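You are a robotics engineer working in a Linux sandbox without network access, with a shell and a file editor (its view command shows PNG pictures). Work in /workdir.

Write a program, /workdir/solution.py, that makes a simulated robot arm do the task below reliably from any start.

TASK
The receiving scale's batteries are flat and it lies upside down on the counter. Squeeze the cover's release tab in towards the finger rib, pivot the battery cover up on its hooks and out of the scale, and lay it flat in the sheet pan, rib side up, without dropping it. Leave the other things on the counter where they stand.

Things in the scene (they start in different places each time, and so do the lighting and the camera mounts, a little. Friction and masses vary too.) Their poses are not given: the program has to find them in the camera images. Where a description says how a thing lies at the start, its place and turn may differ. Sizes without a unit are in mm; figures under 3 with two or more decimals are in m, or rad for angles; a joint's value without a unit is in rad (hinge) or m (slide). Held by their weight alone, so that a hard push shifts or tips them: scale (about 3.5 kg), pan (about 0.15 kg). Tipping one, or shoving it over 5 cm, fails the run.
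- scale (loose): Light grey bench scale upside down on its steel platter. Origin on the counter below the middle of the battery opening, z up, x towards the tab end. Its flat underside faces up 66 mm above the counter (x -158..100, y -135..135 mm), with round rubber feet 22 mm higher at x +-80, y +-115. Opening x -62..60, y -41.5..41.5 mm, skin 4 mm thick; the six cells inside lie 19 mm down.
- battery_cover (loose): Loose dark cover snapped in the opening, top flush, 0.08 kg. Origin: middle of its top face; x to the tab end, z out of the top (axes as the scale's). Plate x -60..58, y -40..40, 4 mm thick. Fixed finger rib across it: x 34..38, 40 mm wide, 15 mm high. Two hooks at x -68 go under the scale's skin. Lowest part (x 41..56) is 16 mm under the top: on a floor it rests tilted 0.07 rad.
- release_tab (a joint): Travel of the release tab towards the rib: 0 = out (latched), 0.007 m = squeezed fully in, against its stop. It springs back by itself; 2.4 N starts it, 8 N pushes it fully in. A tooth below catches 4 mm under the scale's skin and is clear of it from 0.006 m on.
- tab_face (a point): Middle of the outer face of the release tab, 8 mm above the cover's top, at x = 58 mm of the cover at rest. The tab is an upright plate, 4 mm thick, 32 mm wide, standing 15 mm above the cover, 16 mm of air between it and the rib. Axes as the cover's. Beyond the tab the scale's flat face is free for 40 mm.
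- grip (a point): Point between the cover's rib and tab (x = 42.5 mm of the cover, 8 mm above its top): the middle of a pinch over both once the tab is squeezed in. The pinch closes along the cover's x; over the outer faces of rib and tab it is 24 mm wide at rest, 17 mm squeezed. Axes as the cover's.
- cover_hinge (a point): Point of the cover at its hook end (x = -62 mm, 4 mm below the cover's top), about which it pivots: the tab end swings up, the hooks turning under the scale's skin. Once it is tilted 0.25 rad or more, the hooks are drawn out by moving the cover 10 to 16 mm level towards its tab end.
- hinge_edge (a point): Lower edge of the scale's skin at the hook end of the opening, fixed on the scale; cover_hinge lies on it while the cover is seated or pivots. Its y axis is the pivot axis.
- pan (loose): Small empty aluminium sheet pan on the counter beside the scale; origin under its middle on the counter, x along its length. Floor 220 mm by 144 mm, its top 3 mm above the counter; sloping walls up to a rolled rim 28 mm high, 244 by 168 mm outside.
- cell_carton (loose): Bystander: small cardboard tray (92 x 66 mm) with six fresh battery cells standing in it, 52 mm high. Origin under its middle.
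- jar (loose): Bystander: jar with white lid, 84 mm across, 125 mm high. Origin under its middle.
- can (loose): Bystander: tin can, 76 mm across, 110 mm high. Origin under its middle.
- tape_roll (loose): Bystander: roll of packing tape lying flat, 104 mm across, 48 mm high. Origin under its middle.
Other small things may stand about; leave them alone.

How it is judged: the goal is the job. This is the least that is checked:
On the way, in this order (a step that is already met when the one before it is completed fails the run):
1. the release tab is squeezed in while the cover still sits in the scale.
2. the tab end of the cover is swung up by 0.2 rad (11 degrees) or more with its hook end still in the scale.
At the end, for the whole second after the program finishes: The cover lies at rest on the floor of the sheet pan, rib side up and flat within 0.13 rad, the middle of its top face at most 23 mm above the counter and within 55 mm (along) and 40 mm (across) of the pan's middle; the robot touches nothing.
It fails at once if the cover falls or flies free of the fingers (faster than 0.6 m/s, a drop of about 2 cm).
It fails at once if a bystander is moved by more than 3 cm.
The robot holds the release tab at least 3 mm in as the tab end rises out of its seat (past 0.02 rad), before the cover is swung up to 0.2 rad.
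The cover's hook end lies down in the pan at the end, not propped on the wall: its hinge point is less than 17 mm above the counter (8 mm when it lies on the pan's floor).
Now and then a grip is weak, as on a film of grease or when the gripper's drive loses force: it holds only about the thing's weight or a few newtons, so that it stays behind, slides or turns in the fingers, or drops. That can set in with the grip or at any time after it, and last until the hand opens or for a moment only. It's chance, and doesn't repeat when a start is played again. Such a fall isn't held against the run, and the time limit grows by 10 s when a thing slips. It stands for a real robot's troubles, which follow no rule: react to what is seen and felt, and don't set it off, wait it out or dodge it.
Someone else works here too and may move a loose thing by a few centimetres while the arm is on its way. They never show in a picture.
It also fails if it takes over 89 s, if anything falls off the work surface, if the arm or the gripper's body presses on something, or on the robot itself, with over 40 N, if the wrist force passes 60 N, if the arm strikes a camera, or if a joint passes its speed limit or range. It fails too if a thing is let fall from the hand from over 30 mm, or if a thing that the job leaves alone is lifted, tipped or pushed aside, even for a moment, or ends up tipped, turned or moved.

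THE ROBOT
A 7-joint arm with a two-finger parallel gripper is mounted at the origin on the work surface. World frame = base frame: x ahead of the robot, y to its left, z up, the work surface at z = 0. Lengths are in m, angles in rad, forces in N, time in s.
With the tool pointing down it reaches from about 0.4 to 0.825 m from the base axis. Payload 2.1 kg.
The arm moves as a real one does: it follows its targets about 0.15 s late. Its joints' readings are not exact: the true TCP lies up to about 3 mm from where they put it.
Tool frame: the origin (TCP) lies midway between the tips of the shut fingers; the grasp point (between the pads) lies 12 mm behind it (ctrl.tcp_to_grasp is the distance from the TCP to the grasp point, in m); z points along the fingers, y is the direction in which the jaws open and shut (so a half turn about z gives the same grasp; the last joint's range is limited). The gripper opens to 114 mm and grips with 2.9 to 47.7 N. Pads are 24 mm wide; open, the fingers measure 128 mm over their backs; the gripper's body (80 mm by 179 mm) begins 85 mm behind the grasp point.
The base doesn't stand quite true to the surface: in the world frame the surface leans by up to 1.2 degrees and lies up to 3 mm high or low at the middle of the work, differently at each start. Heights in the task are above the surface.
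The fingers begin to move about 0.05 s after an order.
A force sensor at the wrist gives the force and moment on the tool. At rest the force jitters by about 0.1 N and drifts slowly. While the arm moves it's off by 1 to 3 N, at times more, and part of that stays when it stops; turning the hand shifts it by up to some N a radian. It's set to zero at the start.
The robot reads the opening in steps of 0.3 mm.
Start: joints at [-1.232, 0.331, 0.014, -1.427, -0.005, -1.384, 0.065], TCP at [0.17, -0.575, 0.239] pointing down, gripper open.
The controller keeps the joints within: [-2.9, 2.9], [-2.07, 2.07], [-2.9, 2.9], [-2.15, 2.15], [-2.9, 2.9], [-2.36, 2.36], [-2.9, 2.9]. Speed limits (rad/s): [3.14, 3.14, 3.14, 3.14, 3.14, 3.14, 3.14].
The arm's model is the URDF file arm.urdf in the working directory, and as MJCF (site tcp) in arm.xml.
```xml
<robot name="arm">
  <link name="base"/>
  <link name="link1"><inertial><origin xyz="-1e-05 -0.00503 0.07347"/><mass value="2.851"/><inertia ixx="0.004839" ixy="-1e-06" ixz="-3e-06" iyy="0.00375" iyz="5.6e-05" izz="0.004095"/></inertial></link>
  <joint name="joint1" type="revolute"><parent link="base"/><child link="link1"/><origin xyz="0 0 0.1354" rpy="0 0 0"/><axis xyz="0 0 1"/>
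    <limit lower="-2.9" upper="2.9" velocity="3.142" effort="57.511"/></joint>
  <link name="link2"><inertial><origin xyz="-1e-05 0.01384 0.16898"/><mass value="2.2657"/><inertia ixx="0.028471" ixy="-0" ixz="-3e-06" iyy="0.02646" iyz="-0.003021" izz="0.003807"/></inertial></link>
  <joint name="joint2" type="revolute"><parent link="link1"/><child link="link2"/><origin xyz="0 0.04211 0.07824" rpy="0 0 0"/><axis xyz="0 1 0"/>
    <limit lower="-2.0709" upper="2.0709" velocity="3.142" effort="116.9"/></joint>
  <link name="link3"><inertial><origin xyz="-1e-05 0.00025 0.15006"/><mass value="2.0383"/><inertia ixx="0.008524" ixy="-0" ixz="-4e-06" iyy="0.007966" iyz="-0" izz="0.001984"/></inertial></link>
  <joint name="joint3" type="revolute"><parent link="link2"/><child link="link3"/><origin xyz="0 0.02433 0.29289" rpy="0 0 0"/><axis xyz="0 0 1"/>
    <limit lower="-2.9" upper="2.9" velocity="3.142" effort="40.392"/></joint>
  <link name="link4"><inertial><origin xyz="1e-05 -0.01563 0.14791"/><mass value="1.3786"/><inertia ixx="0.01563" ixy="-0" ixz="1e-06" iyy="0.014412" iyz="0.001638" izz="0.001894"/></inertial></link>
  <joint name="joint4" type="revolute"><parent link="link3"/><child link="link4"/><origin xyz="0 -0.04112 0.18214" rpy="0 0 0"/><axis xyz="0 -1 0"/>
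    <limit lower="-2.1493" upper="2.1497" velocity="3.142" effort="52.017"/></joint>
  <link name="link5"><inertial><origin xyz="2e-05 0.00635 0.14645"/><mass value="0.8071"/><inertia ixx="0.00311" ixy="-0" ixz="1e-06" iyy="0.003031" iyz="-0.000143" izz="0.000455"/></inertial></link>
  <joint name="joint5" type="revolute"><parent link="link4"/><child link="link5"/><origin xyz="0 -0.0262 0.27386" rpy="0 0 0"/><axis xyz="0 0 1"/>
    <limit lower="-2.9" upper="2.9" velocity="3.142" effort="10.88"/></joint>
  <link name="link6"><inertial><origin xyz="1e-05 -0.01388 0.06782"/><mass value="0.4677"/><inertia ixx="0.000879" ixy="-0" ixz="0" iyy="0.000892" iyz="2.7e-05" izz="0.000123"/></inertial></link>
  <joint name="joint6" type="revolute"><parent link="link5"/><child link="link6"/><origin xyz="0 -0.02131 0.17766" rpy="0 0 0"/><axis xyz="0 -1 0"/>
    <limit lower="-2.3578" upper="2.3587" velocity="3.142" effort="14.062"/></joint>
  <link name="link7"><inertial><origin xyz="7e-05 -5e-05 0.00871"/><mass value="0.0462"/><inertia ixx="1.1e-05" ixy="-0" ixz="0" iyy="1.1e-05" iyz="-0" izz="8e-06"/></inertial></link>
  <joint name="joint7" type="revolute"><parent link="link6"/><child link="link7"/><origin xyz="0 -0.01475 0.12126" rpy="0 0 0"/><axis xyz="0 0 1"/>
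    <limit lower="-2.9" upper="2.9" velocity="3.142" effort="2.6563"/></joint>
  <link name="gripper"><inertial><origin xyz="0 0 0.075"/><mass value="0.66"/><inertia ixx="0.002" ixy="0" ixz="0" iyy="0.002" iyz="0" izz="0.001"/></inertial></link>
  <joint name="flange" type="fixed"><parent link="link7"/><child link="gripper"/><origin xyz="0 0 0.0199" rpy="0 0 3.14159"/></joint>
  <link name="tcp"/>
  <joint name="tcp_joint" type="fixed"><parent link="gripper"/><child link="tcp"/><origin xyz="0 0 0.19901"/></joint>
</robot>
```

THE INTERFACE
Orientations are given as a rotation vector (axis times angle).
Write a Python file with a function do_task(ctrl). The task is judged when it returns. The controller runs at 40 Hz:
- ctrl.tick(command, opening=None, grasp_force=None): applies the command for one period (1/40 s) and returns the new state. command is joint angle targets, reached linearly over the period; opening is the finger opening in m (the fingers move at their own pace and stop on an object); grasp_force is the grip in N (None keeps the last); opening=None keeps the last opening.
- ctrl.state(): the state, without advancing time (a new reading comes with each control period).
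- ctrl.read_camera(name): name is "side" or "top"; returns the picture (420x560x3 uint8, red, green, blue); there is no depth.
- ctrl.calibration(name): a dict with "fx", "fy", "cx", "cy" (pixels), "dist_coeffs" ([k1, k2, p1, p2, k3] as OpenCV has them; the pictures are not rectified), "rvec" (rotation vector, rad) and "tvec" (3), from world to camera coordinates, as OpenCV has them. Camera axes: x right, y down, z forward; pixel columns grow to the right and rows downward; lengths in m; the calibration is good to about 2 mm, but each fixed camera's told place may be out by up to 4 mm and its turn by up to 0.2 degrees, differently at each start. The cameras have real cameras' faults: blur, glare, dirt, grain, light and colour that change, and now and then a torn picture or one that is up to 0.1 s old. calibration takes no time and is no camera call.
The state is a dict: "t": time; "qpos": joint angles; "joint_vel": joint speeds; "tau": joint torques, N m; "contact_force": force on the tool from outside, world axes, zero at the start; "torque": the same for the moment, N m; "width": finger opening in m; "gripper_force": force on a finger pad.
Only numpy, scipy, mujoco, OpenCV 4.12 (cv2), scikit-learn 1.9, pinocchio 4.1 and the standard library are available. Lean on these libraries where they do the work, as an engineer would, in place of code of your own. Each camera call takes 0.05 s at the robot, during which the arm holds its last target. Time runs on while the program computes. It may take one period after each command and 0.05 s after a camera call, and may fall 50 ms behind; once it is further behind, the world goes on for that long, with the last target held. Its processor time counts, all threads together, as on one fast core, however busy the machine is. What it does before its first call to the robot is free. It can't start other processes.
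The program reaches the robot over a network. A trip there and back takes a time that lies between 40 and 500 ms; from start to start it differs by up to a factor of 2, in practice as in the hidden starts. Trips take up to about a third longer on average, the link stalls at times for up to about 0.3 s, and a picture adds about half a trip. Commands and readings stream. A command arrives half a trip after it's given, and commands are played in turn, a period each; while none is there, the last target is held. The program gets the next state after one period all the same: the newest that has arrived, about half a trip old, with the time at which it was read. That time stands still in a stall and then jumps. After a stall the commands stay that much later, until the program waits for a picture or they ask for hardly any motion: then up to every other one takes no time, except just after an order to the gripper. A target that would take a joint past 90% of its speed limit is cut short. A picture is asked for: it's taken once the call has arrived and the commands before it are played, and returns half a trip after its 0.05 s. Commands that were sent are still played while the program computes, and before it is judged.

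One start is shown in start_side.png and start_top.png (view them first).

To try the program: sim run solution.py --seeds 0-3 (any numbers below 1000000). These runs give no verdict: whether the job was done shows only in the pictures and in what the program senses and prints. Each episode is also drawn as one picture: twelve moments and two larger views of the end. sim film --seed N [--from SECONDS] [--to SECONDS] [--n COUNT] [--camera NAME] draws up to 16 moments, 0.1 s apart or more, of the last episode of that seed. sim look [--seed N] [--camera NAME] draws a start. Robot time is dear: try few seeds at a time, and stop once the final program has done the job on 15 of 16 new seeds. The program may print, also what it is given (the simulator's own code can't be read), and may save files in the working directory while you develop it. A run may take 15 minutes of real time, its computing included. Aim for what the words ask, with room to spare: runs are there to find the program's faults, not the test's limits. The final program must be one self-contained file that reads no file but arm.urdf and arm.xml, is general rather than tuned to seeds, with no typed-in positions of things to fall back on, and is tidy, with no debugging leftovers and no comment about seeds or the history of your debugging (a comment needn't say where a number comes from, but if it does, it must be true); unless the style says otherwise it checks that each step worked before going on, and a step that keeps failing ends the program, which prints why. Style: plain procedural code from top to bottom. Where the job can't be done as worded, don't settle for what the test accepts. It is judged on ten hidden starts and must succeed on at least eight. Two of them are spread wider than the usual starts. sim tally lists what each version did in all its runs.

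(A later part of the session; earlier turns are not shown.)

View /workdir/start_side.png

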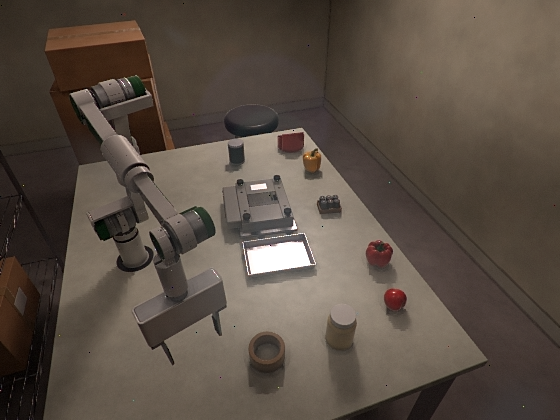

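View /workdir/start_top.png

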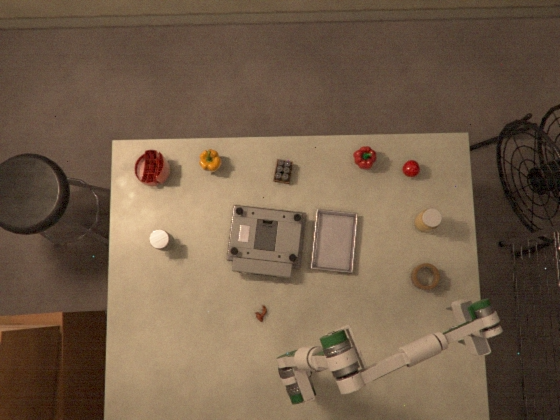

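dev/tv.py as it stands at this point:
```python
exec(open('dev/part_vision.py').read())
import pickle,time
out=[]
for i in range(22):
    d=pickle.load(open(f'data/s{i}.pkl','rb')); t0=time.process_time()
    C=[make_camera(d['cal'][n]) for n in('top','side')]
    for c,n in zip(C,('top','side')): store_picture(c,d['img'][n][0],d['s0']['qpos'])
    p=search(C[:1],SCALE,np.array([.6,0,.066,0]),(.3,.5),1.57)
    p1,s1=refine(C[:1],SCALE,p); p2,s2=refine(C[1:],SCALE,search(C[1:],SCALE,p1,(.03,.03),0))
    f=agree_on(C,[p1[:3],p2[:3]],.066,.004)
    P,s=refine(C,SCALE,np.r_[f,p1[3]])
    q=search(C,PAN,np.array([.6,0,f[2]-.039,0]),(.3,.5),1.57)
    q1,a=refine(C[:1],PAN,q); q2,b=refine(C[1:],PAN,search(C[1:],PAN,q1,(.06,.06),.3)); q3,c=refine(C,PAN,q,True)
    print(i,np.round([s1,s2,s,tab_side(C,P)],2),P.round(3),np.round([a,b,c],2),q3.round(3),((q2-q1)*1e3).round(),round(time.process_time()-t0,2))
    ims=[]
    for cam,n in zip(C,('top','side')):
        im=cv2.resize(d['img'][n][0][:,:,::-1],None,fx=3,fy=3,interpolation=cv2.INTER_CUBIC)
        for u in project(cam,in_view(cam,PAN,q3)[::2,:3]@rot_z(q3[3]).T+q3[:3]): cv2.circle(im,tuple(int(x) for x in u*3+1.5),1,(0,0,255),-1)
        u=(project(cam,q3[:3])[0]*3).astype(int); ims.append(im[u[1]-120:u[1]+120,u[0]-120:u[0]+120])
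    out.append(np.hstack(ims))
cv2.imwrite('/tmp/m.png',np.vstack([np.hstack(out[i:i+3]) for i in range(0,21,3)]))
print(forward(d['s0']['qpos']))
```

```bash
cd /workdir; cat > dev/part_arm.py <<'E'


# ---------------------------------------------------------------- arm
PERIOD = 0.025
LIMITS = np.array([2.9, 2.07, 2.9, 2.15, 2.9, 2.36, 2.9]) - 0.02


def inverse(q, position, axes, rounds):
    """Joint angles near q for a TCP pose, within the limits, and the error left (m)."""
    jacobian = np.zeros((6, 7))
    weights = np.array([1, 1, 1, 0.3, 0.3, 0.3])
    for _ in range(rounds):
        at, turned = forward(q)
        mujoco.mj_comPos(MODEL, DATA)
        mujoco.mj_jacSite(MODEL, DATA, jacobian[:3], jacobian[3:], 0)
        error = weights * np.r_[position - at, Rotation.from_matrix(axes @ turned.T).as_rotvec()]
        q = q + lsq_linear(np.vstack([weights[:, None] * jacobian, np.diag([1, 1, 4, 1, 1, 1, 1]) * 0.003]),
                           np.r_[error, np.zeros(7)], method="bvls",
                           bounds=(np.maximum(-LIMITS - q, -0.3), np.minimum(LIMITS - q, 0.3))).x
    return q, np.linalg.norm(position - forward(q)[0])


def tick(arm, q=None, opening=None, force=None):
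    if q is not None:
        arm["q"] = q
    arm["state"] = arm["ctrl"].tick(arm["q"], opening, force)


def wait(arm, seconds):
    for _ in range(round(seconds / PERIOD)):
        tick(arm)


def ease(seconds):
    s = np.linspace(0, 1, max(round(seconds / PERIOD), 1) + 1)[1:]
    return s * s * (3 - 2 * s)


def swing(arm, goal):
    start = arm["q"]
    for s in ease(0.5 + 0.8 * np.abs(goal - start).max()):
        tick(arm, start + s * (goal - start))


def step_to(arm, position, axes):
    tick(arm, inverse(arm["q"], position, axes, 2)[0])


def move(arm, position, axes, seconds):
    start, start_axes = forward(arm["q"])
    turn = Rotation.from_matrix(axes @ start_axes.T).as_rotvec()
    for s in ease(seconds):
        step_to(arm, start + s * (position - start), Rotation.from_rotvec(s * turn).as_matrix() @ start_axes)


def look(arm, cameras):
    for name, camera in zip(("top", "side"), cameras):
        store_picture(camera, arm["ctrl"].read_camera(name), arm["q"])

HAND = np.array([[0, -1, 0], [-1, 0, 0], [0, 0, -1.0]])
E
cat > dev/logw.py <<'E'

import pickle as _pk, time as _tm
_do=do_task
class _W:
    def __init__(s,c): s.c=c; s.log=[]; s.im=[]; s.o=None; s.f=None
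    def __getattr__(s,k): return getattr(s.c,k)
    def tick(s,q,opening=None,grasp_force=None):
        st=s.c.tick(q,opening,grasp_force)
        if opening is not None: s.o=opening
        if grasp_force is not None: s.f=grasp_force
        s.log.append((np.array(q),s.o,s.f,st)); return st
    def read_camera(s,n):
        i=s.c.read_camera(n); s.im.append((n,s.c.state()['t'],s.log[-1][0] if s.log else s.c.state()['qpos'],i)); return i
def do_task(ctrl):
    w=_W(ctrl)
    try: _do(w)
    finally:
        _pk.dump(dict(log=w.log,im=w.im,cal={n:ctrl.calibration(n) for n in('top','side')}),open('data/last.pkl','wb'))
E
cat > dev/exp1.py <<'E'
def do_task(ctrl):
    st=ctrl.state(); arm=dict(ctrl=ctrl,q=np.array(st['qpos']),state=st)
    T=lambda *a:print(round(arm['state']['t'],2),*a)
    C=[make_camera(ctrl.calibration(n)) for n in('top','side')]
    q=arm['q'].copy(); q[0]=-1.55; swing(arm,q); wait(arm,.2); look(arm,C)
    p=search(C[:1],SCALE,np.array([.6,0,.066,0]),(.3,.5),1.57)
    p1,s1=refine(C[:1],SCALE,p); p2,s2=refine(C[1:],SCALE,search(C[1:],SCALE,p1,(.03,.03),0))
    f=agree_on(C,[p1[:3],p2[:3]],.066,.004)
    P,s=refine(C,SCALE,np.r_[f,p1[3]])
    pan,c=refine(C,PAN,search(C,PAN,np.array([.6,0,f[2]-.039,0]),(.3,.5),1.57),True)
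    T(P,s,pan,c)
    A=rot_z(P[3]); H=A@HAND
    tick(arm,opening=.07,force=10)
    swing(arm,inverse(arm['q'],P[:3]+A@[.055,0,.15],H,30)[0])
    move(arm,P[:3]+A@[.055,0,.04],H,.8); wait(arm,.2); look(arm,C)
    P,s=refine(C,SCALE,search(C,SCALE,P,(.06,.06),.3)); T(P,s)
    A=rot_z(P[3]); H=A@HAND
    p=P[:3]+A@[.055,0,.012]
    move(arm,p,H,.7); wait(arm,.6); F0=arm['state']['contact_force']; T('probe')
    for k in range(200):
        p=p-UP*.005*PERIOD; step_to(arm,p,H)
        if (arm['state']['contact_force']-F0)[2]>4: break
    hit=forward(arm['state']['qpos'])[0]; T('hit',hit,p); wait(arm,.6)
    p[2]=hit[2]+.002; move(arm,p,H,.3); wait(arm,.6); T('close')
    tick(arm,opening=.0,force=3); wait(arm,2); w=arm['state']['width']; T('w',w)
    p=p+A[:,0]*(-w/2+.0085)
    tick(arm,opening=w+.004); wait(arm,.3)
    tick(arm,opening=w)
    tick(arm,opening=.06); wait(arm,.4)
    move(arm,p,H,.6); wait(arm,.4); T('squeeze')
    tick(arm,opening=0,force=12); wait(arm,1); tick(arm,force=35); wait(arm,.6); T('pivot',arm['state']['width'])
    hinge=p+A@[-.1045,0,-.006]
    for s in ease(2.5):
        R=A@rot_y(-.31*s)@A.T; step_to(arm,hinge+R@(p-hinge),R@H)
    wait(arm,.5); T('draw'); look(arm,C)
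    p=hinge+R@(p-hinge)+A[:,0]*.013; move(arm,p,R@H,1); wait(arm,.5); T('lift')
    move(arm,p+UP*.05,R@H,1.2); wait(arm,.5); look(arm,C); T('carry')
    B=rot_z(pan[3]); H=B@rot_y(-.07)@HAND
    p=pan[:3]+B@[.0425,0,.10]; move(arm,p,H,2)
    p=pan[:3]+B@[.0425,0,.03]; move(arm,p,H,1); wait(arm,.2); look(arm,C)
    T(refine(C,PAN,search(C,PAN,pan,(.06,.06),.3)))
    p=pan[:3]+B@[.0425,0,.006]; move(arm,p,H,.6); wait(arm,.6); F0=arm['state']['contact_force']; T('probe')
    for k in range(240):
        p=p-UP*.005*PERIOD; step_to(arm,p,H)
        if (arm['state']['contact_force']-F0)[2]>4: break
    hit=forward(arm['state']['qpos'])[0]; T('hit',hit,p); wait(arm,.6)
    p[2]=hit[2]; move(arm,p,H,.3); wait(arm,.4); tick(arm,opening=.045,force=10); wait(arm,.8)
    move(arm,p+UP*.2,H,1.5); q=arm['q'].copy(); q[0]=-1.55; swing(arm,q); wait(arm,.2); look(arm,C)
E
cat > dev/show.py <<'E'
exec(open('dev/part_vision.py').read())
import pickle,sys
d=pickle.load(open(sys.argv[1],'rb')); a,b,n=float(sys.argv[2]),float(sys.argv[3]),int(sys.argv[4])
np.set_printoptions(suppress=True,linewidth=200,formatter={'float':lambda x:f'{x:7.1f}'})
for k,(q,o,f,s) in enumerate(d['log']):
    if a<=s['t']<=b and k%n==0:
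        p,R=forward(q); pm,_=forward(s['qpos']); x=-R[:,1].copy(); x[2]=0; x/=np.linalg.norm(x); A=np.array([x,np.cross(UP,x),UP])
        print(f"{s['t']:6.2f}",p*1e3,A@(pm-p)*1e3,'F',A@s['contact_force'],'T',A@s['torque']*100,f"w {s['width']*1e3:.1f} g {s['gripper_force']:.1f} | {(o or 0)*1e3:.0f} {f}")
E
cat dev/part_vision.py dev/part_arm.py dev/exp1.py dev/logw.py > dev/e1.py; sim run dev/e1.py --seeds 2; cp data/last.pkl data/e1_2.pkl; python dev/show.py data/last.pkl 7 40 5
```

```text
seed 2: ran (43.33 s, 1.97 s of it while the program computed)
  peaks (forces smoothed over 0.04 s; joint_speed as a share of its limit): {'wrist_N': 12.57, 'joint_speed': 0.47}; upsets: ['pan was moved 19 mm at 27.7 s']
  printed:
    /workdir/dev/e1.py:119: RuntimeWarning: invalid value encountered in divide
      field = edge_code((gx + 1j * gy) / np.sqrt(gx ** 2 + gy ** 2 + 0.03 ** 2))
    0.86 [ 0.58564275 -0.20746408  0.06588511 -0.48735915] 0.8361632677973533 [ 0.54256366  0.26968016  0.03389103 -0.17859138] 0.5198900062619275
    6.09 [ 0.58564275 -0.20746408  0.06588511 -0.48735915] 0.8217349443279329
    8.16 probe
    11.56 hit [ 0.63423259 -0.2332182   0.06381975] [ 0.63423924 -0.23322026  0.06088511]
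    13.06 close
    15.08 w 0.040499999999999994
    16.86 squeeze
    18.51 pivot 0.016499999999999997
    21.51 draw
    23.69 lift
    25.39 carry
    29.27 (array([ 0.55910726,  0.26155087,  0.03389103, -0.17808599]), np.float64(0.4525237259040811))
    31.25 probe
    35.08 hit [0.58484935 0.26224939 0.02338912] [0.5843877  0.26213031 0.02076603]
seed 2 drawn, picture: /workdir/pics/film_23_2.png
1 run
  7.03 [  634.2  -233.2   101.5] [    0.1     0.0     4.4] F [    0.1    -0.1    -0.2] T [    0.8     0.8     0.5] w 69.9 g 0.0 | 70 10
  7.16 [  634.2  -233.2    94.9] [    0.0     0.0    11.0] F [    0.2    -0.3     0.1] T [    0.8     0.1     0.3] w 69.9 g 0.0 | 70 10
  7.28 [  634.2  -233.2    87.5] [    0.1    -0.0    16.5] F [   -0.0    -0.7     0.8] T [    1.9     0.3     0.9] w 69.9 g 0.0 | 70 10
  7.41 [  634.2  -233.2    81.2] [    0.1    -0.2    17.7] F [    0.1    -0.6    -0.0] T [    0.5     1.3     0.4] w 69.9 g 0.0 | 70 10
  7.53 [  634.2  -233.2    78.0] [   -0.1     0.0    14.0] F [    0.5    -0.2     0.4] T [    0.2     1.4     1.3] w 69.9 g 0.0 | 70 10
  7.66 [  634.2  -233.2    77.9] [   -0.1     0.1     7.2] F [    0.8     0.1     0.3] T [    1.3    -0.3     0.9] w 69.9 g 0.0 | 70 10
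  7.78 [  634.2  -233.2    77.9] [   -0.2     0.1     2.2] F [   -0.7    -0.5    -0.6] T [    0.2    -0.1     0.5] w 69.9 g 0.0 | 70 10
  7.91 [  634.2  -233.2    77.9] [   -0.1     0.1     0.4] F [   -0.2    -0.3    -0.0] T [    0.4     0.6     0.5] w 69.9 g 0.0 | 70 10
  8.03 [  634.2  -233.2    77.9] [    0.0     0.1     0.2] F [    0.1    -0.2     0.3] T [    0.2     0.4     0.7] w 69.9 g 0.0 | 70 10
  8.16 [  634.2  -233.2    77.9] [    0.1     0.1     0.1] F [    0.1     0.0    -0.0] T [    1.2    -0.1     0.1] w 69.9 g 0.0 | 70 10
  8.28 [  634.2  -233.2    77.3] [    0.0     0.1     0.7] F [    0.2    -0.1     0.0] T [    0.5     0.9     0.6] w 69.9 g 0.0 | 70 10
  8.41 [  634.2  -233.2    76.6] [    0.0     0.1     1.3] F [    0.3    -0.2     0.3] T [    1.4     0.2     0.6] w 69.9 g 0.0 | 70 10
  8.53 [  634.2  -233.2    76.0] [    0.0     0.1     1.6] F [    0.0     0.0     0.2] T [    0.5    -0.4     0.2] w 69.9 g 0.0 | 70 10
  8.66 [  634.2  -233.2    75.4] [   -0.0     0.0     1.6] F [    0.3    -0.2    -0.2] T [    0.3     0.4     0.1] w 69.9 g 0.0 | 70 10
  8.78 [  634.2  -233.2    74.8] [   -0.0     0.0     1.6] F [    0.1    -0.4    -0.2] T [    0.9     1.0     1.2] w 69.9 g 0.0 | 70 10
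  8.91 [  634.2  -233.2    74.1] [   -0.0    -0.0     1.6] F [    0.0    -0.2     0.1] T [    0.2     0.4     0.0] w 69.9 g 0.0 | 70 10
  9.03 [  634.2  -233.2    73.5] [    0.0    -0.0     1.6] F [   -0.1    -0.3    -0.3] T [    1.7     1.3     1.1] w 69.9 g 0.0 | 70 10
  9.16 [  634.2  -233.2    72.9] [    0.0    -0.1     1.7] F [    0.5    -0.4    -0.4] T [    0.3     0.3     0.1] w 69.9 g 0.0 | 70 10
  9.28 [  634.2  -233.2    72.3] [    0.0    -0.1     1.7] F [    0.4    -0.4    -0.2] T [    1.1     1.0     0.1] w 69.9 g 0.0 | 70 10
  9.41 [  634.2  -233.2    71.6] [    0.0    -0.1     1.7] F [   -0.1    -0.1     0.1] T [    0.3     1.4     0.1] w 69.9 g 0.0 | 70 10
  9.53 [  634.2  -233.2    71.0] [   -0.0     0.0     1.7] F [    0.4    -0.4     0.1] T [    1.1    -0.0     1.4] w 69.9 g 0.0 | 70 10
  9.66 [  634.2  -233.2    70.4] [   -0.0     0.1     1.7] F [    0.5    -0.3     0.3] T [    1.2     0.9     0.7] w 69.9 g 0.0 | 70 10
  9.78 [  634.2  -233.2    69.8] [   -0.0     0.0     1.7] F [    0.0    -0.5     0.0] T [    1.3     0.7     0.5] w 69.9 g 0.0 | 70 10
  9.91 [  634.2  -233.2    69.1] [   -0.0     0.0     1.7] F [    0.2    -0.6     0.1] T [    2.1    -0.7     0.6] w 69.9 g 0.0 | 70 10
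 10.03 [  634.2  -233.2    68.5] [    0.0    -0.0     1.7] F [   -0.2    -0.2     0.4] T [    0.8     0.2     0.4] w 69.9 g 0.0 | 70 10
 10.16 [  634.2  -233.2    67.9] [    0.0    -0.0     1.7] F [    0.0    -0.2    -0.1] T [    1.0    -0.3     0.1] w 69.9 g 0.0 | 70 10
 10.28 [  634.2  -233.2    67.3] [   -0.0    -0.0     1.7] F [    0.2    -0.2    -0.0] T [    0.7     0.3    -0.1] w 69.9 g 0.0 | 70 10
 10.41 [  634.2  -233.2    66.6] [    0.0    -0.1     1.7] F [    0.0    -0.2     0.1] T [    1.0     0.6     0.8] w 69.9 g 0.0 | 70 10
 10.53 [  634.2  -233.2    66.0] [    0.0    -0.1     1.7] F [    0.0    -0.3    -0.3] T [    1.1     0.4     0.6] w 69.9 g 0.0 | 70 10
 10.66 [  634.2  -233.2    65.4] [   -0.0     0.1     1.6] F [    0.3     0.1    -0.4] T [    0.9     0.9     0.4] w 69.9 g 0.0 | 70 10
 10.78 [  634.2  -233.2    64.8] [   -0.0     0.1     1.6] F [    0.1    -0.1     0.0] T [    0.9     1.3     0.6] w 69.9 g 0.0 | 70 10
 10.91 [  634.2  -233.2    64.1] [   -0.0     0.1     1.6] F [    0.4    -0.5    -0.0] T [   -0.3    -0.0     1.1] w 69.9 g 0.0 | 70 10
 11.03 [  634.2  -233.2    63.5] [   -0.0     0.0     1.6] F [    0.4    -0.4    -0.1] T [    0.6     0.3     0.2] w 69.9 g 0.0 | 70 10
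 11.16 [  634.2  -233.2    62.9] [   -0.0     0.0     1.7] F [    0.1    -0.1     0.1] T [    0.9     0.4     0.9] w 69.9 g 0.0 | 70 10
 11.28 [  634.2  -233.2    62.3] [    0.0    -0.0     1.7] F [   -0.3    -0.0     1.1] T [    2.3    -0.4     0.3] w 69.9 g 0.5 | 70 10
 11.41 [  634.2  -233.2    61.6] [   -0.0    -0.0     2.3] F [   -0.1    -0.2     2.3] T [    2.3    -0.6     0.7] w 69.9 g 1.0 | 70 10
 11.53 [  634.2  -233.2    61.0] [   -0.0     0.0     2.8] F [   -0.1    -0.3     3.8] T [    2.6    -1.7    -0.2] w 69.9 g 1.9 | 70 10
 11.66 [  634.2  -233.2    60.9] [   -0.0     0.0     2.9] F [   -0.4    -0.3     6.6] T [    5.5    -3.7    -1.2] w 69.9 g 3.2 | 70 10
 11.78 [  634.2  -233.2    60.9] [   -0.0     0.0     2.9] F [   -0.6    -0.3     7.9] T [    4.5     5.1    -0.7] w 69.9 g 3.9 | 70 10
 11.91 [  634.2  -233.2    60.9] [   -0.0     0.0     2.8] F [   -1.1    -0.1     8.3] T [    4.3    12.2    -1.8] w 69.9 g 4.2 | 70 10
 12.03 [  634.2  -233.2    60.9] [   -0.0     0.0     2.8] F [   -0.9    -0.4     8.6] T [    3.5    13.4    -1.6] w 69.9 g 4.2 | 70 10
 12.16 [  634.2  -233.2    60.9] [   -0.0     0.0     2.8] F [   -1.1    -0.4     8.8] T [    5.3    13.7    -1.6] w 69.9 g 4.4 | 70 10
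 12.28 [  634.2  -233.2    62.7] [   -0.0     0.0     1.0] F [   -1.0    -0.4     8.9] T [    4.2    14.9    -1.8] w 69.9 g 4.4 | 70 10
 12.41 [  634.2  -233.2    65.5] [   -0.0     0.0    -1.7] F [   -1.3    -0.3     8.8] T [    4.3    13.7    -1.7] w 69.9 g 4.4 | 70 10
 12.53 [  634.2  -233.2    65.8] [   -0.0    -0.0    -2.1] F [   -1.0    -0.5     8.7] T [    5.0    11.5    -1.4] w 69.9 g 4.3 | 70 10
 12.66 [  634.2  -233.2    65.8] [   -0.0    -0.0    -2.1] F [   -0.3    -0.2     8.5] T [    8.7    -5.7    -1.3] w 69.9 g 4.1 | 70 10
 12.78 [  634.2  -233.2    65.8] [   -0.0    -0.0    -2.1] F [   -0.2     0.1     8.4] T [   15.8    -6.1     1.2] w 69.9 g 4.1 | 70 10
 12.91 [  634.2  -233.2    65.8] [   -0.0    -0.0    -2.1] F [   -0.1     0.4     8.3] T [   17.3    -6.1    -0.0] w 69.9 g 4.1 | 70 10
 13.03 [  634.2  -233.2    65.8] [   -0.0    -0.0    -2.1] F [    0.0     0.3     8.2] T [   18.1    -6.5     0.3] w 69.9 g 4.1 | 70 10
 13.16 [  634.2  -233.2    65.8] [   -0.0    -0.0    -2.1] F [   -0.5     0.2     8.2] T [   19.1    -4.8     0.3] w 69.9 g 4.1 | 0 3
 13.28 [  634.2  -233.2    65.8] [   -0.0    -0.0    -2.1] F [   -0.0     0.2     8.2] T [   18.8    -6.3     0.8] w 69.9 g 4.1 | 0 3
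 13.41 [  634.2  -233.2    65.8] [    0.5    -0.3    -2.1] F [    0.4    -0.3     7.5] T [    6.8    -1.7     0.5] w 62.4 g 3.9 | 0 3
 13.53 [  634.2  -233.2    65.8] [    0.4    -0.4    -2.1] F [    0.1    -0.3     6.7] T [    4.3    -5.5    -0.3] w 44.7 g 3.4 | 0 3
 13.66 [  634.2  -233.2    65.8] [    0.3    -0.4    -2.1] F [   -0.1    -0.3     7.4] T [    3.5    -0.8    -5.4] w 40.5 g 6.6 | 0 3
 13.78 [  634.2  -233.2    65.8] [    0.3    -0.4    -2.1] F [    0.0    -0.3     6.9] T [    4.7    -3.1    -6.0] w 40.5 g 6.5 | 0 3
 13.91 [  634.2  -233.2    65.8] [    0.3    -0.4    -2.1] F [   -0.2    -0.4     7.0] T [    4.4    -2.6    -5.6] w 40.5 g 6.5 | 0 3
 14.03 [  634.2  -233.2    65.8] [    0.3    -0.4    -2.1] F [    0.1    -0.5     6.7] T [    4.1    -1.2    -5.9] w 40.5 g 6.5 | 0 3
 14.16 [  634.2  -233.2    65.8] [    0.3    -0.4    -2.1] F [   -0.0    -0.3     7.1] T [    5.4    -2.2    -6.6] w 40.5 g 6.5 | 0 3
 14.28 [  634.2  -233.2    65.8] [    0.3    -0.4    -2.1] F [    0.0    -0.3     7.0] T [    4.4    -3.2    -5.5] w 40.5 g 6.5 | 0 3
 14.41 [  634.2  -233.2    65.8] [    0.3    -0.4    -2.1] F [    0.1    -0.4     7.1] T [    4.5    -2.9    -6.7] w 40.5 g 6.5 | 0 3
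 14.53 [  634.2  -233.2    65.8] [    0.3    -0.4    -2.1] F [   -0.2    -0.3     6.8] T [    4.9    -3.7    -6.2] w 40.5 g 6.5 | 0 3
 14.66 [  634.2  -233.2    65.8] [    0.3    -0.4    -2.1] F [   -0.0    -0.1     7.1] T [    5.3    -2.2    -5.3] w 40.5 g 6.5 | 0 3
 14.78 [  634.2  -233.2    65.8] [    0.3    -0.4    -2.1] F [   -0.1    -0.4     6.8] T [    4.7    -2.5    -6.5] w 40.5 g 6.5 | 0 3
 14.91 [  634.2  -233.2    65.8] [    0.3    -0.4    -2.1] F [   -0.1    -0.4     7.1] T [    4.7    -2.5    -6.0] w 40.5 g 6.5 | 0 3
 15.03 [  634.2  -233.2    65.8] [    0.3    -0.4    -2.1] F [    0.0    -0.4     7.1] T [    4.8    -1.6    -5.6] w 40.5 g 6.5 | 0 3
 15.16 [  634.2  -233.2    65.8] [    0.3    -0.4    -2.1] F [   -0.3    -0.3     7.1] T [    5.5    -2.9    -5.5] w 40.5 g 6.5 | 44 3
 15.28 [  634.2  -233.2    65.8] [    0.3    -0.4    -2.1] F [   -0.3    -0.4     7.1] T [    4.8    -2.3    -5.7] w 40.5 g 6.5 | 44 3
 15.41 [  634.2  -233.2    65.8] [   -1.1    -0.4    -2.0] F [   -0.2    -0.4     8.2] T [    4.5    -5.6     0.2] w 43.5 g 3.9 | 44 3
 15.53 [  634.2  -233.2    65.8] [   -1.5    -0.4    -2.0] F [   -0.5    -0.4     8.2] T [    4.8    -6.1    -0.3] w 44.4 g 4.0 | 60 3
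 15.66 [  634.2  -233.2    65.8] [   -1.5    -0.4    -2.0] F [   -0.2     0.0     7.9] T [    4.2    -6.5     0.0] w 44.4 g 3.9 | 60 3
 15.78 [  634.2  -233.2    65.8] [   -5.1    -0.7    -1.8] F [   -7.2    -0.4    12.6] T [    2.8   112.2     6.4] w 51.9 g 5.9 | 60 3
 15.91 [  634.0  -233.1    65.8] [   -4.5    -0.7    -1.8] F [   -5.0     0.0    10.7] T [   -2.8    88.0     0.1] w 51.0 g 5.3 | 60 3
 16.03 [  632.1  -232.1    65.8] [   -2.6    -0.7    -1.7] F [   -6.3    -0.7    11.3] T [   -2.0   105.1     0.5] w 51.6 g 5.5 | 60 3
 16.16 [  629.0  -230.5    65.8] [    1.1    -0.7    -1.8] F [   -5.6    -0.5    10.7] T [   -1.7    92.9     0.4] w 51.3 g 5.4 | 60 3
 16.28 [  626.0  -228.8    65.8] [    3.4    -0.7    -1.7] F [   -5.5    -0.5     9.8] T [   -6.9   102.0     0.6] w 53.7 g 4.9 | 60 3
 16.41 [  624.1  -227.8    65.8] [    3.2    -0.8    -1.6] F [   -5.1    -0.8     9.6] T [   -7.1    93.2    -0.2] w 58.5 g 4.8 | 60 3
 16.53 [  623.9  -227.7    65.8] [    2.6    -0.5    -1.8] F [   -1.3    -1.1     6.6] T [   -8.5    13.6     0.9] w 60.0 g 3.3 | 60 3
 16.66 [  623.9  -227.7    65.8] [    2.5    -0.5    -2.0] F [   -0.1    -0.6     5.5] T [  -10.8    -6.2    -2.5] w 60.0 g 2.9 | 60 3
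 16.78 [  623.9  -227.7    65.8] [    2.5    -0.5    -2.0] F [    1.5    -1.1     4.9] T [   -8.3   -18.9    -0.9] w 60.0 g 2.6 | 60 3
 16.91 [  623.9  -227.7    65.8] [    2.4    -0.5    -2.0] F [    1.9    -0.5     5.4] T [   -3.4   -18.8    -1.1] w 60.0 g 2.6 | 0 12
 17.03 [  623.9  -227.7    65.8] [    2.3    -0.5    -2.0] F [    1.9    -0.7     4.7] T [   -3.6   -19.3    -0.5] w 60.0 g 2.6 | 0 12
 17.16 [  623.9  -227.7    65.8] [    2.0    -0.4    -2.0] F [    0.5    -0.8     5.6] T [   -1.0    -4.6     0.1] w 56.4 g 2.7 | 0 12
 17.28 [  623.9  -227.7    65.8] [    1.5     0.1    -2.0] F [    0.2    -0.6     6.0] T [   -1.6     0.4     0.1] w 41.1 g 3.0 | 0 12
 17.41 [  623.9  -227.7    65.8] [    2.5     0.4    -2.0] F [    2.4     0.4     4.9] T [    3.9   -30.6    -1.0] w 24.3 g 4.3 | 0 12
 17.53 [  623.9  -227.7    65.8] [   -0.8     0.3    -2.1] F [    0.3    -0.3     5.3] T [    1.7     4.5     0.4] w 16.8 g 13.9 | 0 12
 17.66 [  623.9  -227.7    65.8] [   -0.8     0.3    -2.1] F [    0.2    -0.4     5.4] T [    1.0     3.4    -0.4] w 16.8 g 14.0 | 0 12
 17.78 [  623.9  -227.7    65.8] [   -0.8     0.3    -2.1] F [    0.2    -0.5     5.5] T [    0.4     3.6     0.2] w 16.8 g 14.0 | 0 12
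 17.91 [  623.9  -227.7    65.8] [   -0.8     0.3    -2.1] F [    0.1    -0.4     5.7] T [    0.1     4.6     0.1] w 16.8 g 14.0 | 0 35
 18.03 [  623.9  -227.7    65.8] [   -0.8     0.3    -2.1] F [    0.2    -0.5     5.6] T [    0.0     4.1     0.5] w 16.8 g 14.0 | 0 35
 18.16 [  623.9  -227.7    65.8] [   -0.8     0.3    -2.1] F [    0.2    -0.2     5.7] T [    0.8     4.4     0.3] w 16.5 g 36.8 | 0 35
 18.28 [  623.9  -227.7    65.8] [   -0.8     0.3    -2.1] F [   -0.2    -0.3     5.7] T [    0.1     4.8    -0.1] w 16.5 g 36.8 | 0 35
 18.41 [  623.9  -227.7    65.8] [   -0.8     0.3    -2.1] F [    0.1    -0.1     5.9] T [    0.2     4.8     0.9] w 16.5 g 36.8 | 0 35
 18.53 [  623.9  -227.7    65.8] [   -0.8     0.3    -2.1] F [   -0.0    -0.4     5.5] T [    0.7     4.7    -0.4] w 16.5 g 36.8 | 0 35
 18.66 [  623.8  -227.7    66.2] [   -0.8     0.3    -2.4] F [   -0.2    -0.2     5.7] T [    0.1     4.0     0.7] w 16.5 g 36.8 | 0 35
 18.78 [  623.8  -227.7    66.9] [   -0.7     0.3    -3.2] F [    0.0    -0.3     5.7] T [    0.1     4.2     0.8] w 16.5 g 36.8 | 0 35
 18.91 [  623.7  -227.6    68.0] [   -0.6     0.3    -4.3] F [    0.4    -0.5     4.9] T [   -1.1    -0.8     0.3] w 16.5 g 36.7 | 0 35
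 19.03 [  623.6  -227.6    69.5] [   -0.5     0.3    -5.7] F [    0.1    -0.4     3.6] T [   -2.9    -0.2     0.5] w 16.5 g 36.6 | 0 35
 19.16 [  623.5  -227.5    71.2] [   -0.5     0.6    -7.2] F [    0.2     0.0     0.7] T [    1.1     4.1    -0.0] w 16.5 g 36.1 | 0 35
 19.28 [  623.2  -227.4    73.2] [   -1.7     1.1    -7.6] F [    0.2    -0.2    -0.9] T [    1.7    -0.2    -0.0] w 16.5 g 36.3 | 0 35
 19.41 [  623.0  -227.3    75.4] [   -0.9     1.3    -7.2] F [   -0.1    -0.1    -2.1] T [    1.1    -3.0     0.4] w 16.5 g 36.3 | 0 35
 19.53 [  622.7  -227.1    77.6] [   -0.3     0.9    -7.0] F [    0.2    -0.0    -2.2] T [    1.2    -5.3    -1.1] w 16.5 g 36.3 | 0 35
 19.66 [  622.3  -226.9    80.0] [    0.2     0.5    -6.9] F [    0.3     0.1    -2.7] T [    1.8    -4.7    -0.1] w 16.5 g 36.0 | 0 35
 19.78 [  621.8  -226.6    82.4] [    0.7     0.3    -6.7] F [    0.0    -0.5    -2.5] T [    1.3    -9.0     0.6] w 16.5 g 35.9 | 0 35
< truncated lines 125-159 >
...2.1] F [   -0.6     0.4    -0.8] T [    1.4    19.2     1.9] w 16.5 g 35.5 | 0 35
 24.97 [  629.3  -230.6   147.4] [    0.1     0.3    -6.2] F [   -0.4     0.9    -1.1] T [    1.0    20.3     0.3] w 16.5 g 35.5 | 0 35
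 25.09 [  629.3  -230.6   147.4] [    0.1     0.2    -2.1] F [    0.2    -0.8    -1.1] T [    1.3    18.9     1.0] w 16.5 g 35.5 | 0 35
 25.22 [  629.3  -230.6   147.4] [    0.0     0.1    -0.5] F [    0.1     0.1    -0.9] T [    0.7    19.1     0.4] w 16.5 g 35.5 | 0 35
 25.34 [  629.3  -230.6   147.4] [   -0.1     0.1    -0.2] F [    0.2    -0.4    -1.1] T [   -0.0    18.5     0.1] w 16.5 g 35.5 | 0 35
 26.15 [  629.1  -228.6   147.4] [    1.1    -1.7     0.1] F [    0.1    -0.0    -1.1] T [    1.2    19.3     0.5] w 16.5 g 35.5 | 0 35
 26.27 [  628.1  -216.8   147.0] [    7.5   -11.6     0.4] F [   -0.0    -0.2    -0.8] T [    1.2    18.2    -0.1] w 16.5 g 35.5 | 0 35
 26.40 [  626.2  -195.8   146.5] [   18.3   -29.4     1.1] F [   -0.1    -0.2    -1.1] T [   -0.0    19.9     0.7] w 16.5 g 35.5 | 0 35
 26.52 [  623.5  -167.0   145.7] [   31.6   -51.7     3.8] F [    1.0    -1.4    -0.3] T [  -11.7    11.3    -0.5] w 16.5 g 35.4 | 0 35
 26.65 [  620.3  -131.8   144.7] [   39.9   -68.9     4.0] F [    0.8    -0.2    -0.4] T [    0.4    17.4     0.5] w 16.5 g 35.5 | 0 35
 26.77 [  616.7   -91.8   143.6] [   45.3   -83.7     3.8] F [    1.1     0.1     0.4] T [    0.4    17.1     0.8] w 16.5 g 35.5 | 0 35
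 26.90 [  612.7   -48.3   142.4] [   48.9   -96.0     4.3] F [    0.5    -0.8    -1.9] T [    0.6    15.9     0.2] w 16.5 g 35.5 | 0 35
 27.02 [  608.5    -2.7   141.2] [   50.2  -105.5     4.6] F [   -0.5    -0.3    -3.4] T [    0.8    15.2     0.8] w 16.5 g 35.5 | 0 35
 27.15 [  604.3    43.4   139.9] [   49.4  -111.8     4.9] F [    0.7     0.3    -1.5] T [    0.2    14.7     0.9] w 16.5 g 35.5 | 0 35
 27.27 [  600.2    88.7   138.7] [   46.4  -114.0     4.7] F [    0.6     1.3    -3.1] T [    2.5    10.9     0.6] w 16.5 g 35.5 | 0 35
 27.40 [  596.3   131.6   137.5] [   40.3  -112.0     4.6] F [   -2.4     0.5    -0.9] T [    4.2    13.5     2.4] w 16.5 g 35.5 | 0 35
 27.52 [  592.7   170.8   136.4] [   35.6  -107.1     4.9] F [   -0.3    -0.4    -0.7] T [    2.9     9.2     1.0] w 16.5 g 35.5 | 0 35
 27.65 [  589.6   204.8   135.5] [   30.2   -97.9     4.8] F [   -1.5    -2.4    -1.9] T [    3.6     7.9     0.9] w 16.5 g 35.5 | 0 35
 27.77 [  587.1   232.2   134.7] [   24.5   -84.7     4.4] F [    0.5    -0.6    -1.5] T [    3.2     6.4     1.3] w 16.5 g 35.5 | 0 35
 27.90 [  585.4   251.5   134.2] [   18.4   -67.5     4.0] F [    0.2     1.0     0.3] T [    5.4     6.0     0.8] w 16.5 g 35.5 | 0 35
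 28.02 [  584.5   261.2   133.9] [   12.0   -46.2     3.3] F [    0.2    -0.7    -0.6] T [    4.5     5.2    -0.1] w 16.5 g 35.5 | 0 35
 28.15 [  584.4   262.1   132.8] [    5.9   -23.1     3.0] F [   -0.7    -1.3    -1.3] T [    5.9     3.8     0.8] w 16.5 g 35.5 | 0 35
 28.27 [  584.4   262.1   126.6] [    1.8    -7.8     8.0] F [    0.3    -0.4     0.1] T [    5.9     3.7     1.5] w 16.5 g 35.5 | 0 35
 28.40 [  584.4   262.1   116.5] [    0.5    -2.0    17.3] F [    0.5     0.5    -0.6] T [    3.2     2.1     0.3] w 16.5 g 35.5 | 0 35
 28.52 [  584.4   262.1   104.1] [    1.0    -0.4    27.1] F [    0.7     0.3    -0.7] T [    2.1     0.6     0.0] w 16.5 g 35.5 | 0 35
 28.65 [  584.4   262.1    91.1] [    2.0     0.6    33.6] F [    0.8    -0.4    -0.6] T [    1.9     2.6     0.8] w 16.5 g 35.5 | 0 35
 28.77 [  584.4   262.1    79.0] [    1.3     0.2    34.0] F [    0.1     0.7    -0.8] T [    1.4     3.2     0.3] w 16.5 g 35.5 | 0 35
 28.90 [  584.4   262.1    69.6] [    0.6     0.1    30.3] F [   -0.7     0.3    -1.0] T [    1.6     2.7    -0.3] w 16.5 g 35.5 | 0 35
 29.02 [  584.4   262.1    64.4] [    0.2     0.1    22.6] F [    0.2    -0.4    -1.1] T [    1.5     2.4     1.3] w 16.5 g 35.5 | 0 35
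 29.15 [  584.4   262.1    63.9] [   -0.0     0.1    12.0] F [    0.4    -0.3    -0.4] T [    1.4     3.1     1.0] w 16.5 g 35.5 | 0 35
 29.27 [  584.4   262.1    63.9] [   -0.2     0.1     4.2] F [    0.3    -0.7    -1.3] T [    1.7     1.4    -1.0] w 16.5 g 35.5 | 0 35
 30.18 [  584.4   262.1    61.2] [   -0.1     0.2     2.7] F [   -0.1    -0.0    -0.4] T [    1.3     1.2     0.1] w 16.5 g 35.5 | 0 35
 30.30 [  584.4   262.1    54.9] [   -0.1     0.1     9.0] F [    0.1     0.1    -0.6] T [    1.7     2.6     1.1] w 16.5 g 35.5 | 0 35
 30.43 [  584.4   262.1    47.5] [    0.0     0.2    15.4] F [    0.0    -0.1    -0.3] T [    1.4     2.6     0.3] w 16.5 g 35.5 | 0 35
 30.55 [  584.4   262.1    41.7] [    0.0     0.2    17.0] F [    0.2     0.2    -0.6] T [    1.5     1.6     0.9] w 16.5 g 35.5 | 0 35
 30.68 [  584.4   262.1    39.9] [   -0.2     0.2    12.2] F [   -0.9    -0.3    -0.4] T [    1.2     2.3     0.7] w 16.5 g 35.5 | 0 35
 30.80 [  584.4   262.1    39.9] [   -0.5     0.4     5.4] F [    0.1    -0.6    -0.7] T [    1.6     2.0     0.2] w 16.5 g 35.5 | 0 35
 30.93 [  584.4   262.1    39.9] [   -0.6     0.5     1.3] F [   -0.0    -0.6    -0.7] T [    2.0     2.4     1.0] w 16.5 g 35.5 | 0 35
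 31.05 [  584.4   262.1    39.9] [   -0.3     0.4     0.3] F [    0.2    -0.3    -0.9] T [    2.0     2.3     0.6] w 16.5 g 35.5 | 0 35
 31.18 [  584.4   262.1    39.9] [   -0.1     0.3     0.1] F [   -0.2    -0.3    -0.6] T [    0.9     3.3     0.7] w 16.5 g 35.5 | 0 35
 31.30 [  584.4   262.1    39.6] [   -0.0     0.2     0.3] F [    0.3    -0.5    -0.6] T [    1.2     1.8     0.4] w 16.5 g 35.5 | 0 35
 31.43 [  584.4   262.1    39.0] [    0.0     0.1     0.9] F [    0.1    -0.1    -0.6] T [    1.3     1.5     0.5] w 16.5 g 35.5 | 0 35
 31.55 [  584.4   262.1    38.4] [    0.0     0.0     1.5] F [   -0.2    -0.2    -1.0] T [    1.7     1.9     0.5] w 16.5 g 35.5 | 0 35
 31.68 [  584.4   262.1    37.8] [    0.0     0.0     1.6] F [    0.1    -0.1    -0.2] T [    1.8     2.4     0.6] w 16.5 g 35.5 | 0 35
 31.80 [  584.4   262.1    37.1] [    0.0    -0.0     1.6] F [    0.3    -0.4    -0.6] T [    1.8     2.3     0.6] w 16.5 g 35.5 | 0 35
 31.93 [  584.4   262.1    36.5] [    0.0    -0.0     1.7] F [    0.1     0.3    -0.6] T [    1.3     3.4     0.5] w 16.5 g 35.5 | 0 35
 32.05 [  584.4   262.1    35.9] [    0.0    -0.0     1.7] F [   -0.0    -0.1    -0.9] T [    1.9     2.4     0.2] w 16.5 g 35.5 | 0 35
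 32.17 [  584.4   262.1    35.3] [    0.0    -0.0     1.7] F [   -0.2     0.1    -0.8] T [    1.3     2.1    -0.3] w 16.5 g 35.5 | 0 35
 32.30 [  584.4   262.1    34.6] [    0.0    -0.0     1.7] F [    0.1     0.1    -0.7] T [    2.0     1.5    -0.1] w 16.5 g 35.5 | 0 35
 32.42 [  584.4   262.1    34.0] [    0.0    -0.1     1.7] F [    0.2    -0.1    -0.7] T [    1.1     2.4    -0.3] w 16.5 g 35.5 | 0 35
 32.55 [  584.4   262.1    33.4] [    0.1    -0.1     1.7] F [   -0.3     0.1    -0.5] T [    1.6     1.5     1.0] w 16.5 g 35.5 | 0 35
 32.67 [  584.4   262.1    32.8] [    0.1    -0.1     1.7] F [   -0.0    -0.1    -0.8] T [    1.7     2.3     0.8] w 16.5 g 35.5 | 0 35
 32.80 [  584.4   262.1    32.1] [    0.1    -0.1     1.7] F [   -0.1    -0.3    -0.4] T [   -0.1     1.5     0.5] w 16.5 g 35.5 | 0 35
 32.92 [  584.4   262.1    31.5] [   -0.0     0.1     1.6] F [    0.1    -0.4    -0.5] T [    1.2     2.2     1.1] w 16.5 g 35.5 | 0 35
 33.05 [  584.4   262.1    30.9] [   -0.0     0.1     1.6] F [   -0.2    -0.2    -0.5] T [    1.1     1.4     0.1] w 16.5 g 35.5 | 0 35
 33.17 [  584.4   262.1    30.3] [   -0.0     0.0     1.7] F [   -0.1    -0.3    -0.7] T [    2.2     2.2     0.2] w 16.5 g 35.5 | 0 35
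 33.30 [  584.4   262.1    29.6] [   -0.0     0.0     1.7] F [    0.2    -0.2    -0.8] T [    1.3     2.5     0.6] w 16.5 g 35.5 | 0 35
 33.42 [  584.4   262.1    29.0] [   -0.0     0.0     1.7] F [    0.1    -0.1    -0.8] T [    1.7     2.0     0.4] w 16.5 g 35.5 | 0 35
 33.55 [  584.4   262.1    28.4] [   -0.0     0.0     1.7] F [   -0.2    -0.0    -0.4] T [    1.7     1.7     1.1] w 16.5 g 35.5 | 0 35
 33.67 [  584.4   262.1    27.8] [    0.0    -0.0     1.7] F [   -0.1    -0.4    -0.9] T [    1.5     2.3     0.2] w 16.5 g 35.5 | 0 35
 33.80 [  584.4   262.1    27.1] [    0.1    -0.1     1.7] F [    0.1    -0.2    -0.4] T [    1.3     2.5     1.6] w 16.5 g 35.5 | 0 35
 33.92 [  584.4   262.1    26.5] [    0.1    -0.1     1.7] F [   -0.3    -0.2    -0.9] T [    1.6     2.3     0.7] w 16.5 g 35.5 | 0 35
 34.05 [  584.4   262.1    25.9] [   -0.0     0.0     1.6] F [    0.2    -0.2    -0.5] T [    2.3     2.2     0.4] w 16.5 g 35.5 | 0 35
 34.17 [  584.4   262.1    25.3] [   -0.0     0.0     1.6] F [    0.3    -0.2    -0.7] T [    1.6     2.3     0.6] w 16.5 g 35.5 | 0 35
 34.30 [  584.4   262.1    24.6] [   -0.0     0.0     1.6] F [    0.3    -0.2    -0.6] T [    1.5     1.8     1.0] w 16.5 g 35.5 | 0 35
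 34.42 [  584.4   262.1    24.0] [   -0.0     0.0     1.6] F [   -0.1    -0.3    -0.4] T [    1.3     2.3     0.5] w 16.5 g 35.5 | 0 35
 34.55 [  584.4   262.1    23.4] [   -0.0     0.0     1.7] F [   -0.1     0.2    -0.8] T [    1.5     1.6    -0.2] w 16.5 g 35.5 | 0 35
 34.67 [  584.4   262.1    22.8] [   -0.0    -0.0     1.7] F [    0.1    -0.3    -0.7] T [    1.3     1.9    -0.0] w 16.5 g 35.5 | 0 35
 34.80 [  584.4   262.1    22.1] [    0.0    -0.0     1.7] F [    0.4    -0.3    -0.6] T [    0.4     1.5     1.2] w 16.5 g 35.5 | 0 35
 34.92 [  584.4   262.1    21.5] [    0.1     0.0     2.0] F [   -0.3    -0.4     0.9] T [   -0.4     5.7     0.5] w 16.5 g 35.6 | 0 35
 35.05 [  584.4   262.1    20.9] [    0.4     0.2     2.5] F [   -0.8    -0.6     3.0] T [   -6.4    11.5    -0.5] w 16.5 g 35.6 | 0 35
 35.17 [  584.4   262.1    20.8] [    0.7     0.3     2.6] F [   -1.3    -0.6     5.6] T [  -13.0    18.2    -0.3] w 16.5 g 35.8 | 0 35
 35.30 [  584.4   262.1    20.8] [    0.9     0.5     2.5] F [   -1.7    -0.8     7.8] T [  -16.9    23.8    -0.2] w 16.5 g 35.8 | 0 35
 35.42 [  584.4   262.1    20.8] [    1.0     0.5     2.5] F [   -1.6    -1.0     8.6] T [  -19.7    27.4    -1.3] w 16.5 g 35.8 | 0 35
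 35.55 [  584.4   262.1    20.8] [    1.0     0.5     2.5] F [   -1.7    -1.2     8.7] T [  -22.1    28.8    -1.1] w 16.5 g 35.8 | 0 35
 35.67 [  584.4   262.1    20.8] [    1.0     0.5     2.5] F [   -1.9    -1.0     8.7] T [  -21.1    29.1    -1.1] w 16.5 g 35.8 | 0 35
 35.80 [  584.4   262.1    21.8] [    1.0     0.5     1.5] F [   -1.6    -1.0     8.5] T [  -23.0    29.0    -1.9] w 16.5 g 35.8 | 0 35
 35.92 [  584.4   262.1    23.2] [    1.0     0.5     0.1] F [   -1.6    -1.3     8.8] T [  -21.5    29.2    -1.6] w 16.5 g 35.8 | 0 35
 36.05 [  584.4   262.1    23.4] [    1.0     0.5    -0.1] F [   -1.7    -1.3     8.8] T [  -21.6    29.0    -1.0] w 16.5 g 35.8 | 0 35
 36.17 [  584.4   262.1    23.4] [    1.0     0.5    -0.1] F [   -1.0    -0.7     8.0] T [  -13.3    14.5    -0.1] w 16.5 g 35.9 | 0 35
 36.30 [  584.4   262.1    23.4] [    1.0     0.5    -0.1] F [   -0.4    -0.4     7.6] T [   -1.2     4.0    -0.2] w 16.5 g 35.9 | 0 35
 36.42 [  584.4   262.1    23.4] [    1.0     0.5    -0.1] F [   -0.3    -0.1     7.5] T [    2.3     0.0     0.2] w 16.5 g 35.9 | 45 10
 36.55 [  584.4   262.1    23.4] [    1.0     0.5    -0.1] F [   -0.1    -0.1     7.5] T [    3.5    -1.4     0.8] w 16.5 g 35.9 | 45 10
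 36.67 [  584.4   262.1    23.4] [    2.4     0.5     0.0] F [    0.3    -0.7     7.7] T [   -6.9    -2.4     0.3] w 20.7 g 7.0 | 45 10
 36.80 [  584.4   262.1    23.4] [    5.7    -1.1     0.7] F [    2.8     0.8     8.4] T [   10.1   -34.4     0.7] w 36.0 g 4.3 | 45 10
 36.92 [  584.4   262.1    23.4] [    6.5    -2.1     0.9] F [    1.7    -0.4    10.4] T [   -2.2   -23.4    -0.5] w 44.4 g 5.1 | 45 10
 37.05 [  584.4   262.1    23.4] [    6.7    -2.2     1.0] F [    2.1     0.1    10.5] T [    2.9   -28.0     0.6] w 45.0 g 5.1 | 45 10
 37.17 [  584.4   262.1    23.4] [    6.7    -2.1     1.0] F [    1.9    -0.2    10.4] T [    3.2   -27.7    -0.3] w 45.0 g 5.1 | 45 10
 37.30 [  584.4   262.1    25.9] [    6.7    -2.2    -1.6] F [    2.1    -0.3    10.4] T [    4.0   -28.7     0.2] w 45.0 g 5.1 | 45 10
 37.42 [  584.4   262.1    35.5] [    6.7    -2.1   -11.2] F [    2.1     0.0    10.3] T [    3.7   -27.7     0.1] w 45.0 g 5.1 | 45 10
 37.55 [  584.4   262.1    51.0] [    6.4    -2.2   -26.5] F [    1.6     0.1     7.7] T [    6.3   -22.5     0.8] w 45.0 g 3.8 | 45 10
 37.67 [  584.4   262.1    70.9] [    0.1    -2.6   -45.4] F [   -0.3    -0.1    -0.5] T [    3.7     0.4     0.4] w 45.0 g 0.0 | 45 10
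 37.80 [  584.4   262.1    93.8] [   -2.4    -2.5   -57.0] F [    0.8     0.5     0.5] T [    0.0     3.8     0.6] w 45.0 g 0.0 | 45 10
 37.92 [  584.4   262.1   118.4] [   -1.2    -1.0   -62.6] F [   -0.5    -1.2     0.7] T [    1.7     2.8     0.1] w 45.0 g 0.0 | 45 10
 38.05 [  584.4   262.1   143.3] [   -1.2     0.8   -65.6] F [    0.1    -0.6     1.4] T [    1.8     2.7     0.1] w 45.0 g 0.0 | 45 10
 38.17 [  584.4   262.1   167.0] [   -1.1     0.9   -65.8] F [    0.8     1.1    -1.0] T [    0.6     2.8     0.4] w 45.0 g 0.0 | 45 10
 38.30 [  584.4   262.1   188.3] [   -1.0     1.0   -62.4] F [   -2.7    -1.7    -0.9] T [    0.8     2.7    -0.0] w 45.0 g 0.0 | 45 10
 38.42 [  584.4   262.1   205.7] [   -1.1     1.2   -55.3] F [    0.9    -1.3    -0.2] T [    2.2     3.7    -0.3] w 45.0 g 0.0 | 45 10
 38.55 [  584.4   262.1   217.8] [   -1.4     1.7   -44.6] F [   -0.3     0.7    -0.7] T [   -0.2     3.8    -0.6] w 45.0 g 0.0 | 45 10
 38.67 [  584.4   262.1   223.2] [   -1.7     2.3   -30.1] F [   -0.8    -0.1    -0.1] T [    1.8     3.6     0.9] w 45.0 g 0.0 | 45 10
 38.80 [  587.5   255.0   223.4] [   -5.8     8.3   -14.5] F [   -0.4     0.8    -1.6] T [    1.3     3.3     0.2] w 45.0 g 0.0 | 45 10
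 38.92 [  599.0   226.8   223.4] [  -23.2    31.8    -4.6] F [    0.3    -1.3     0.1] T [    1.0     3.6    -0.0] w 45.0 g 0.0 | 45 10
 39.05 [  615.0   178.8   223.4] [  -54.3    68.7    -1.3] F [   -0.7    -0.6     0.4] T [    5.0     7.8     1.3] w 45.0 g 0.0 | 45 10
 39.17 [  630.6   112.2   223.4] [  -90.0   105.0    -0.7] F [   -1.7     0.5    -0.1] T [    5.3     9.5     0.9] w 45.0 g 0.0 | 45 10
 39.30 [  639.8    29.4   223.4] [ -124.6   135.3    -0.5] F [   -0.5     0.4    -0.1] T [    4.8     8.1     1.4] w 45.0 g 0.0 | 45 10
 39.42 [  637.1   -66.2   223.4] [ -155.8   159.1    -0.5] F [    0.4     2.8    -0.5] T [    4.8     7.3     0.5] w 45.0 g 0.0 | 45 10
 39.55 [  617.6  -169.6   223.4] [ -182.3   177.2    -0.4] F [   -0.6     2.1    -2.0] T [    5.2     6.4     1.3] w 45.0 g 0.0 | 45 10
 39.67 [  578.6  -274.8   223.4] [ -203.1   191.1    -0.3] F [    2.8     1.5    -3.8] T [    3.2     6.4     0.4] w 45.0 g 0.0 | 45 10
 39.80 [  519.2  -375.0   223.4] [ -217.9   201.2    -0.1] F [   -0.3     1.3     4.9] T [    2.1     5.4    -0.0] w 45.0 g 0.0 | 45 10
 39.92 [  441.6  -463.9   223.4] [ -227.3   206.3    -0.1] F [    0.1    -1.7     1.4] T [    3.9     4.6     0.6] w 45.0 g 0.0 | 45 10
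```

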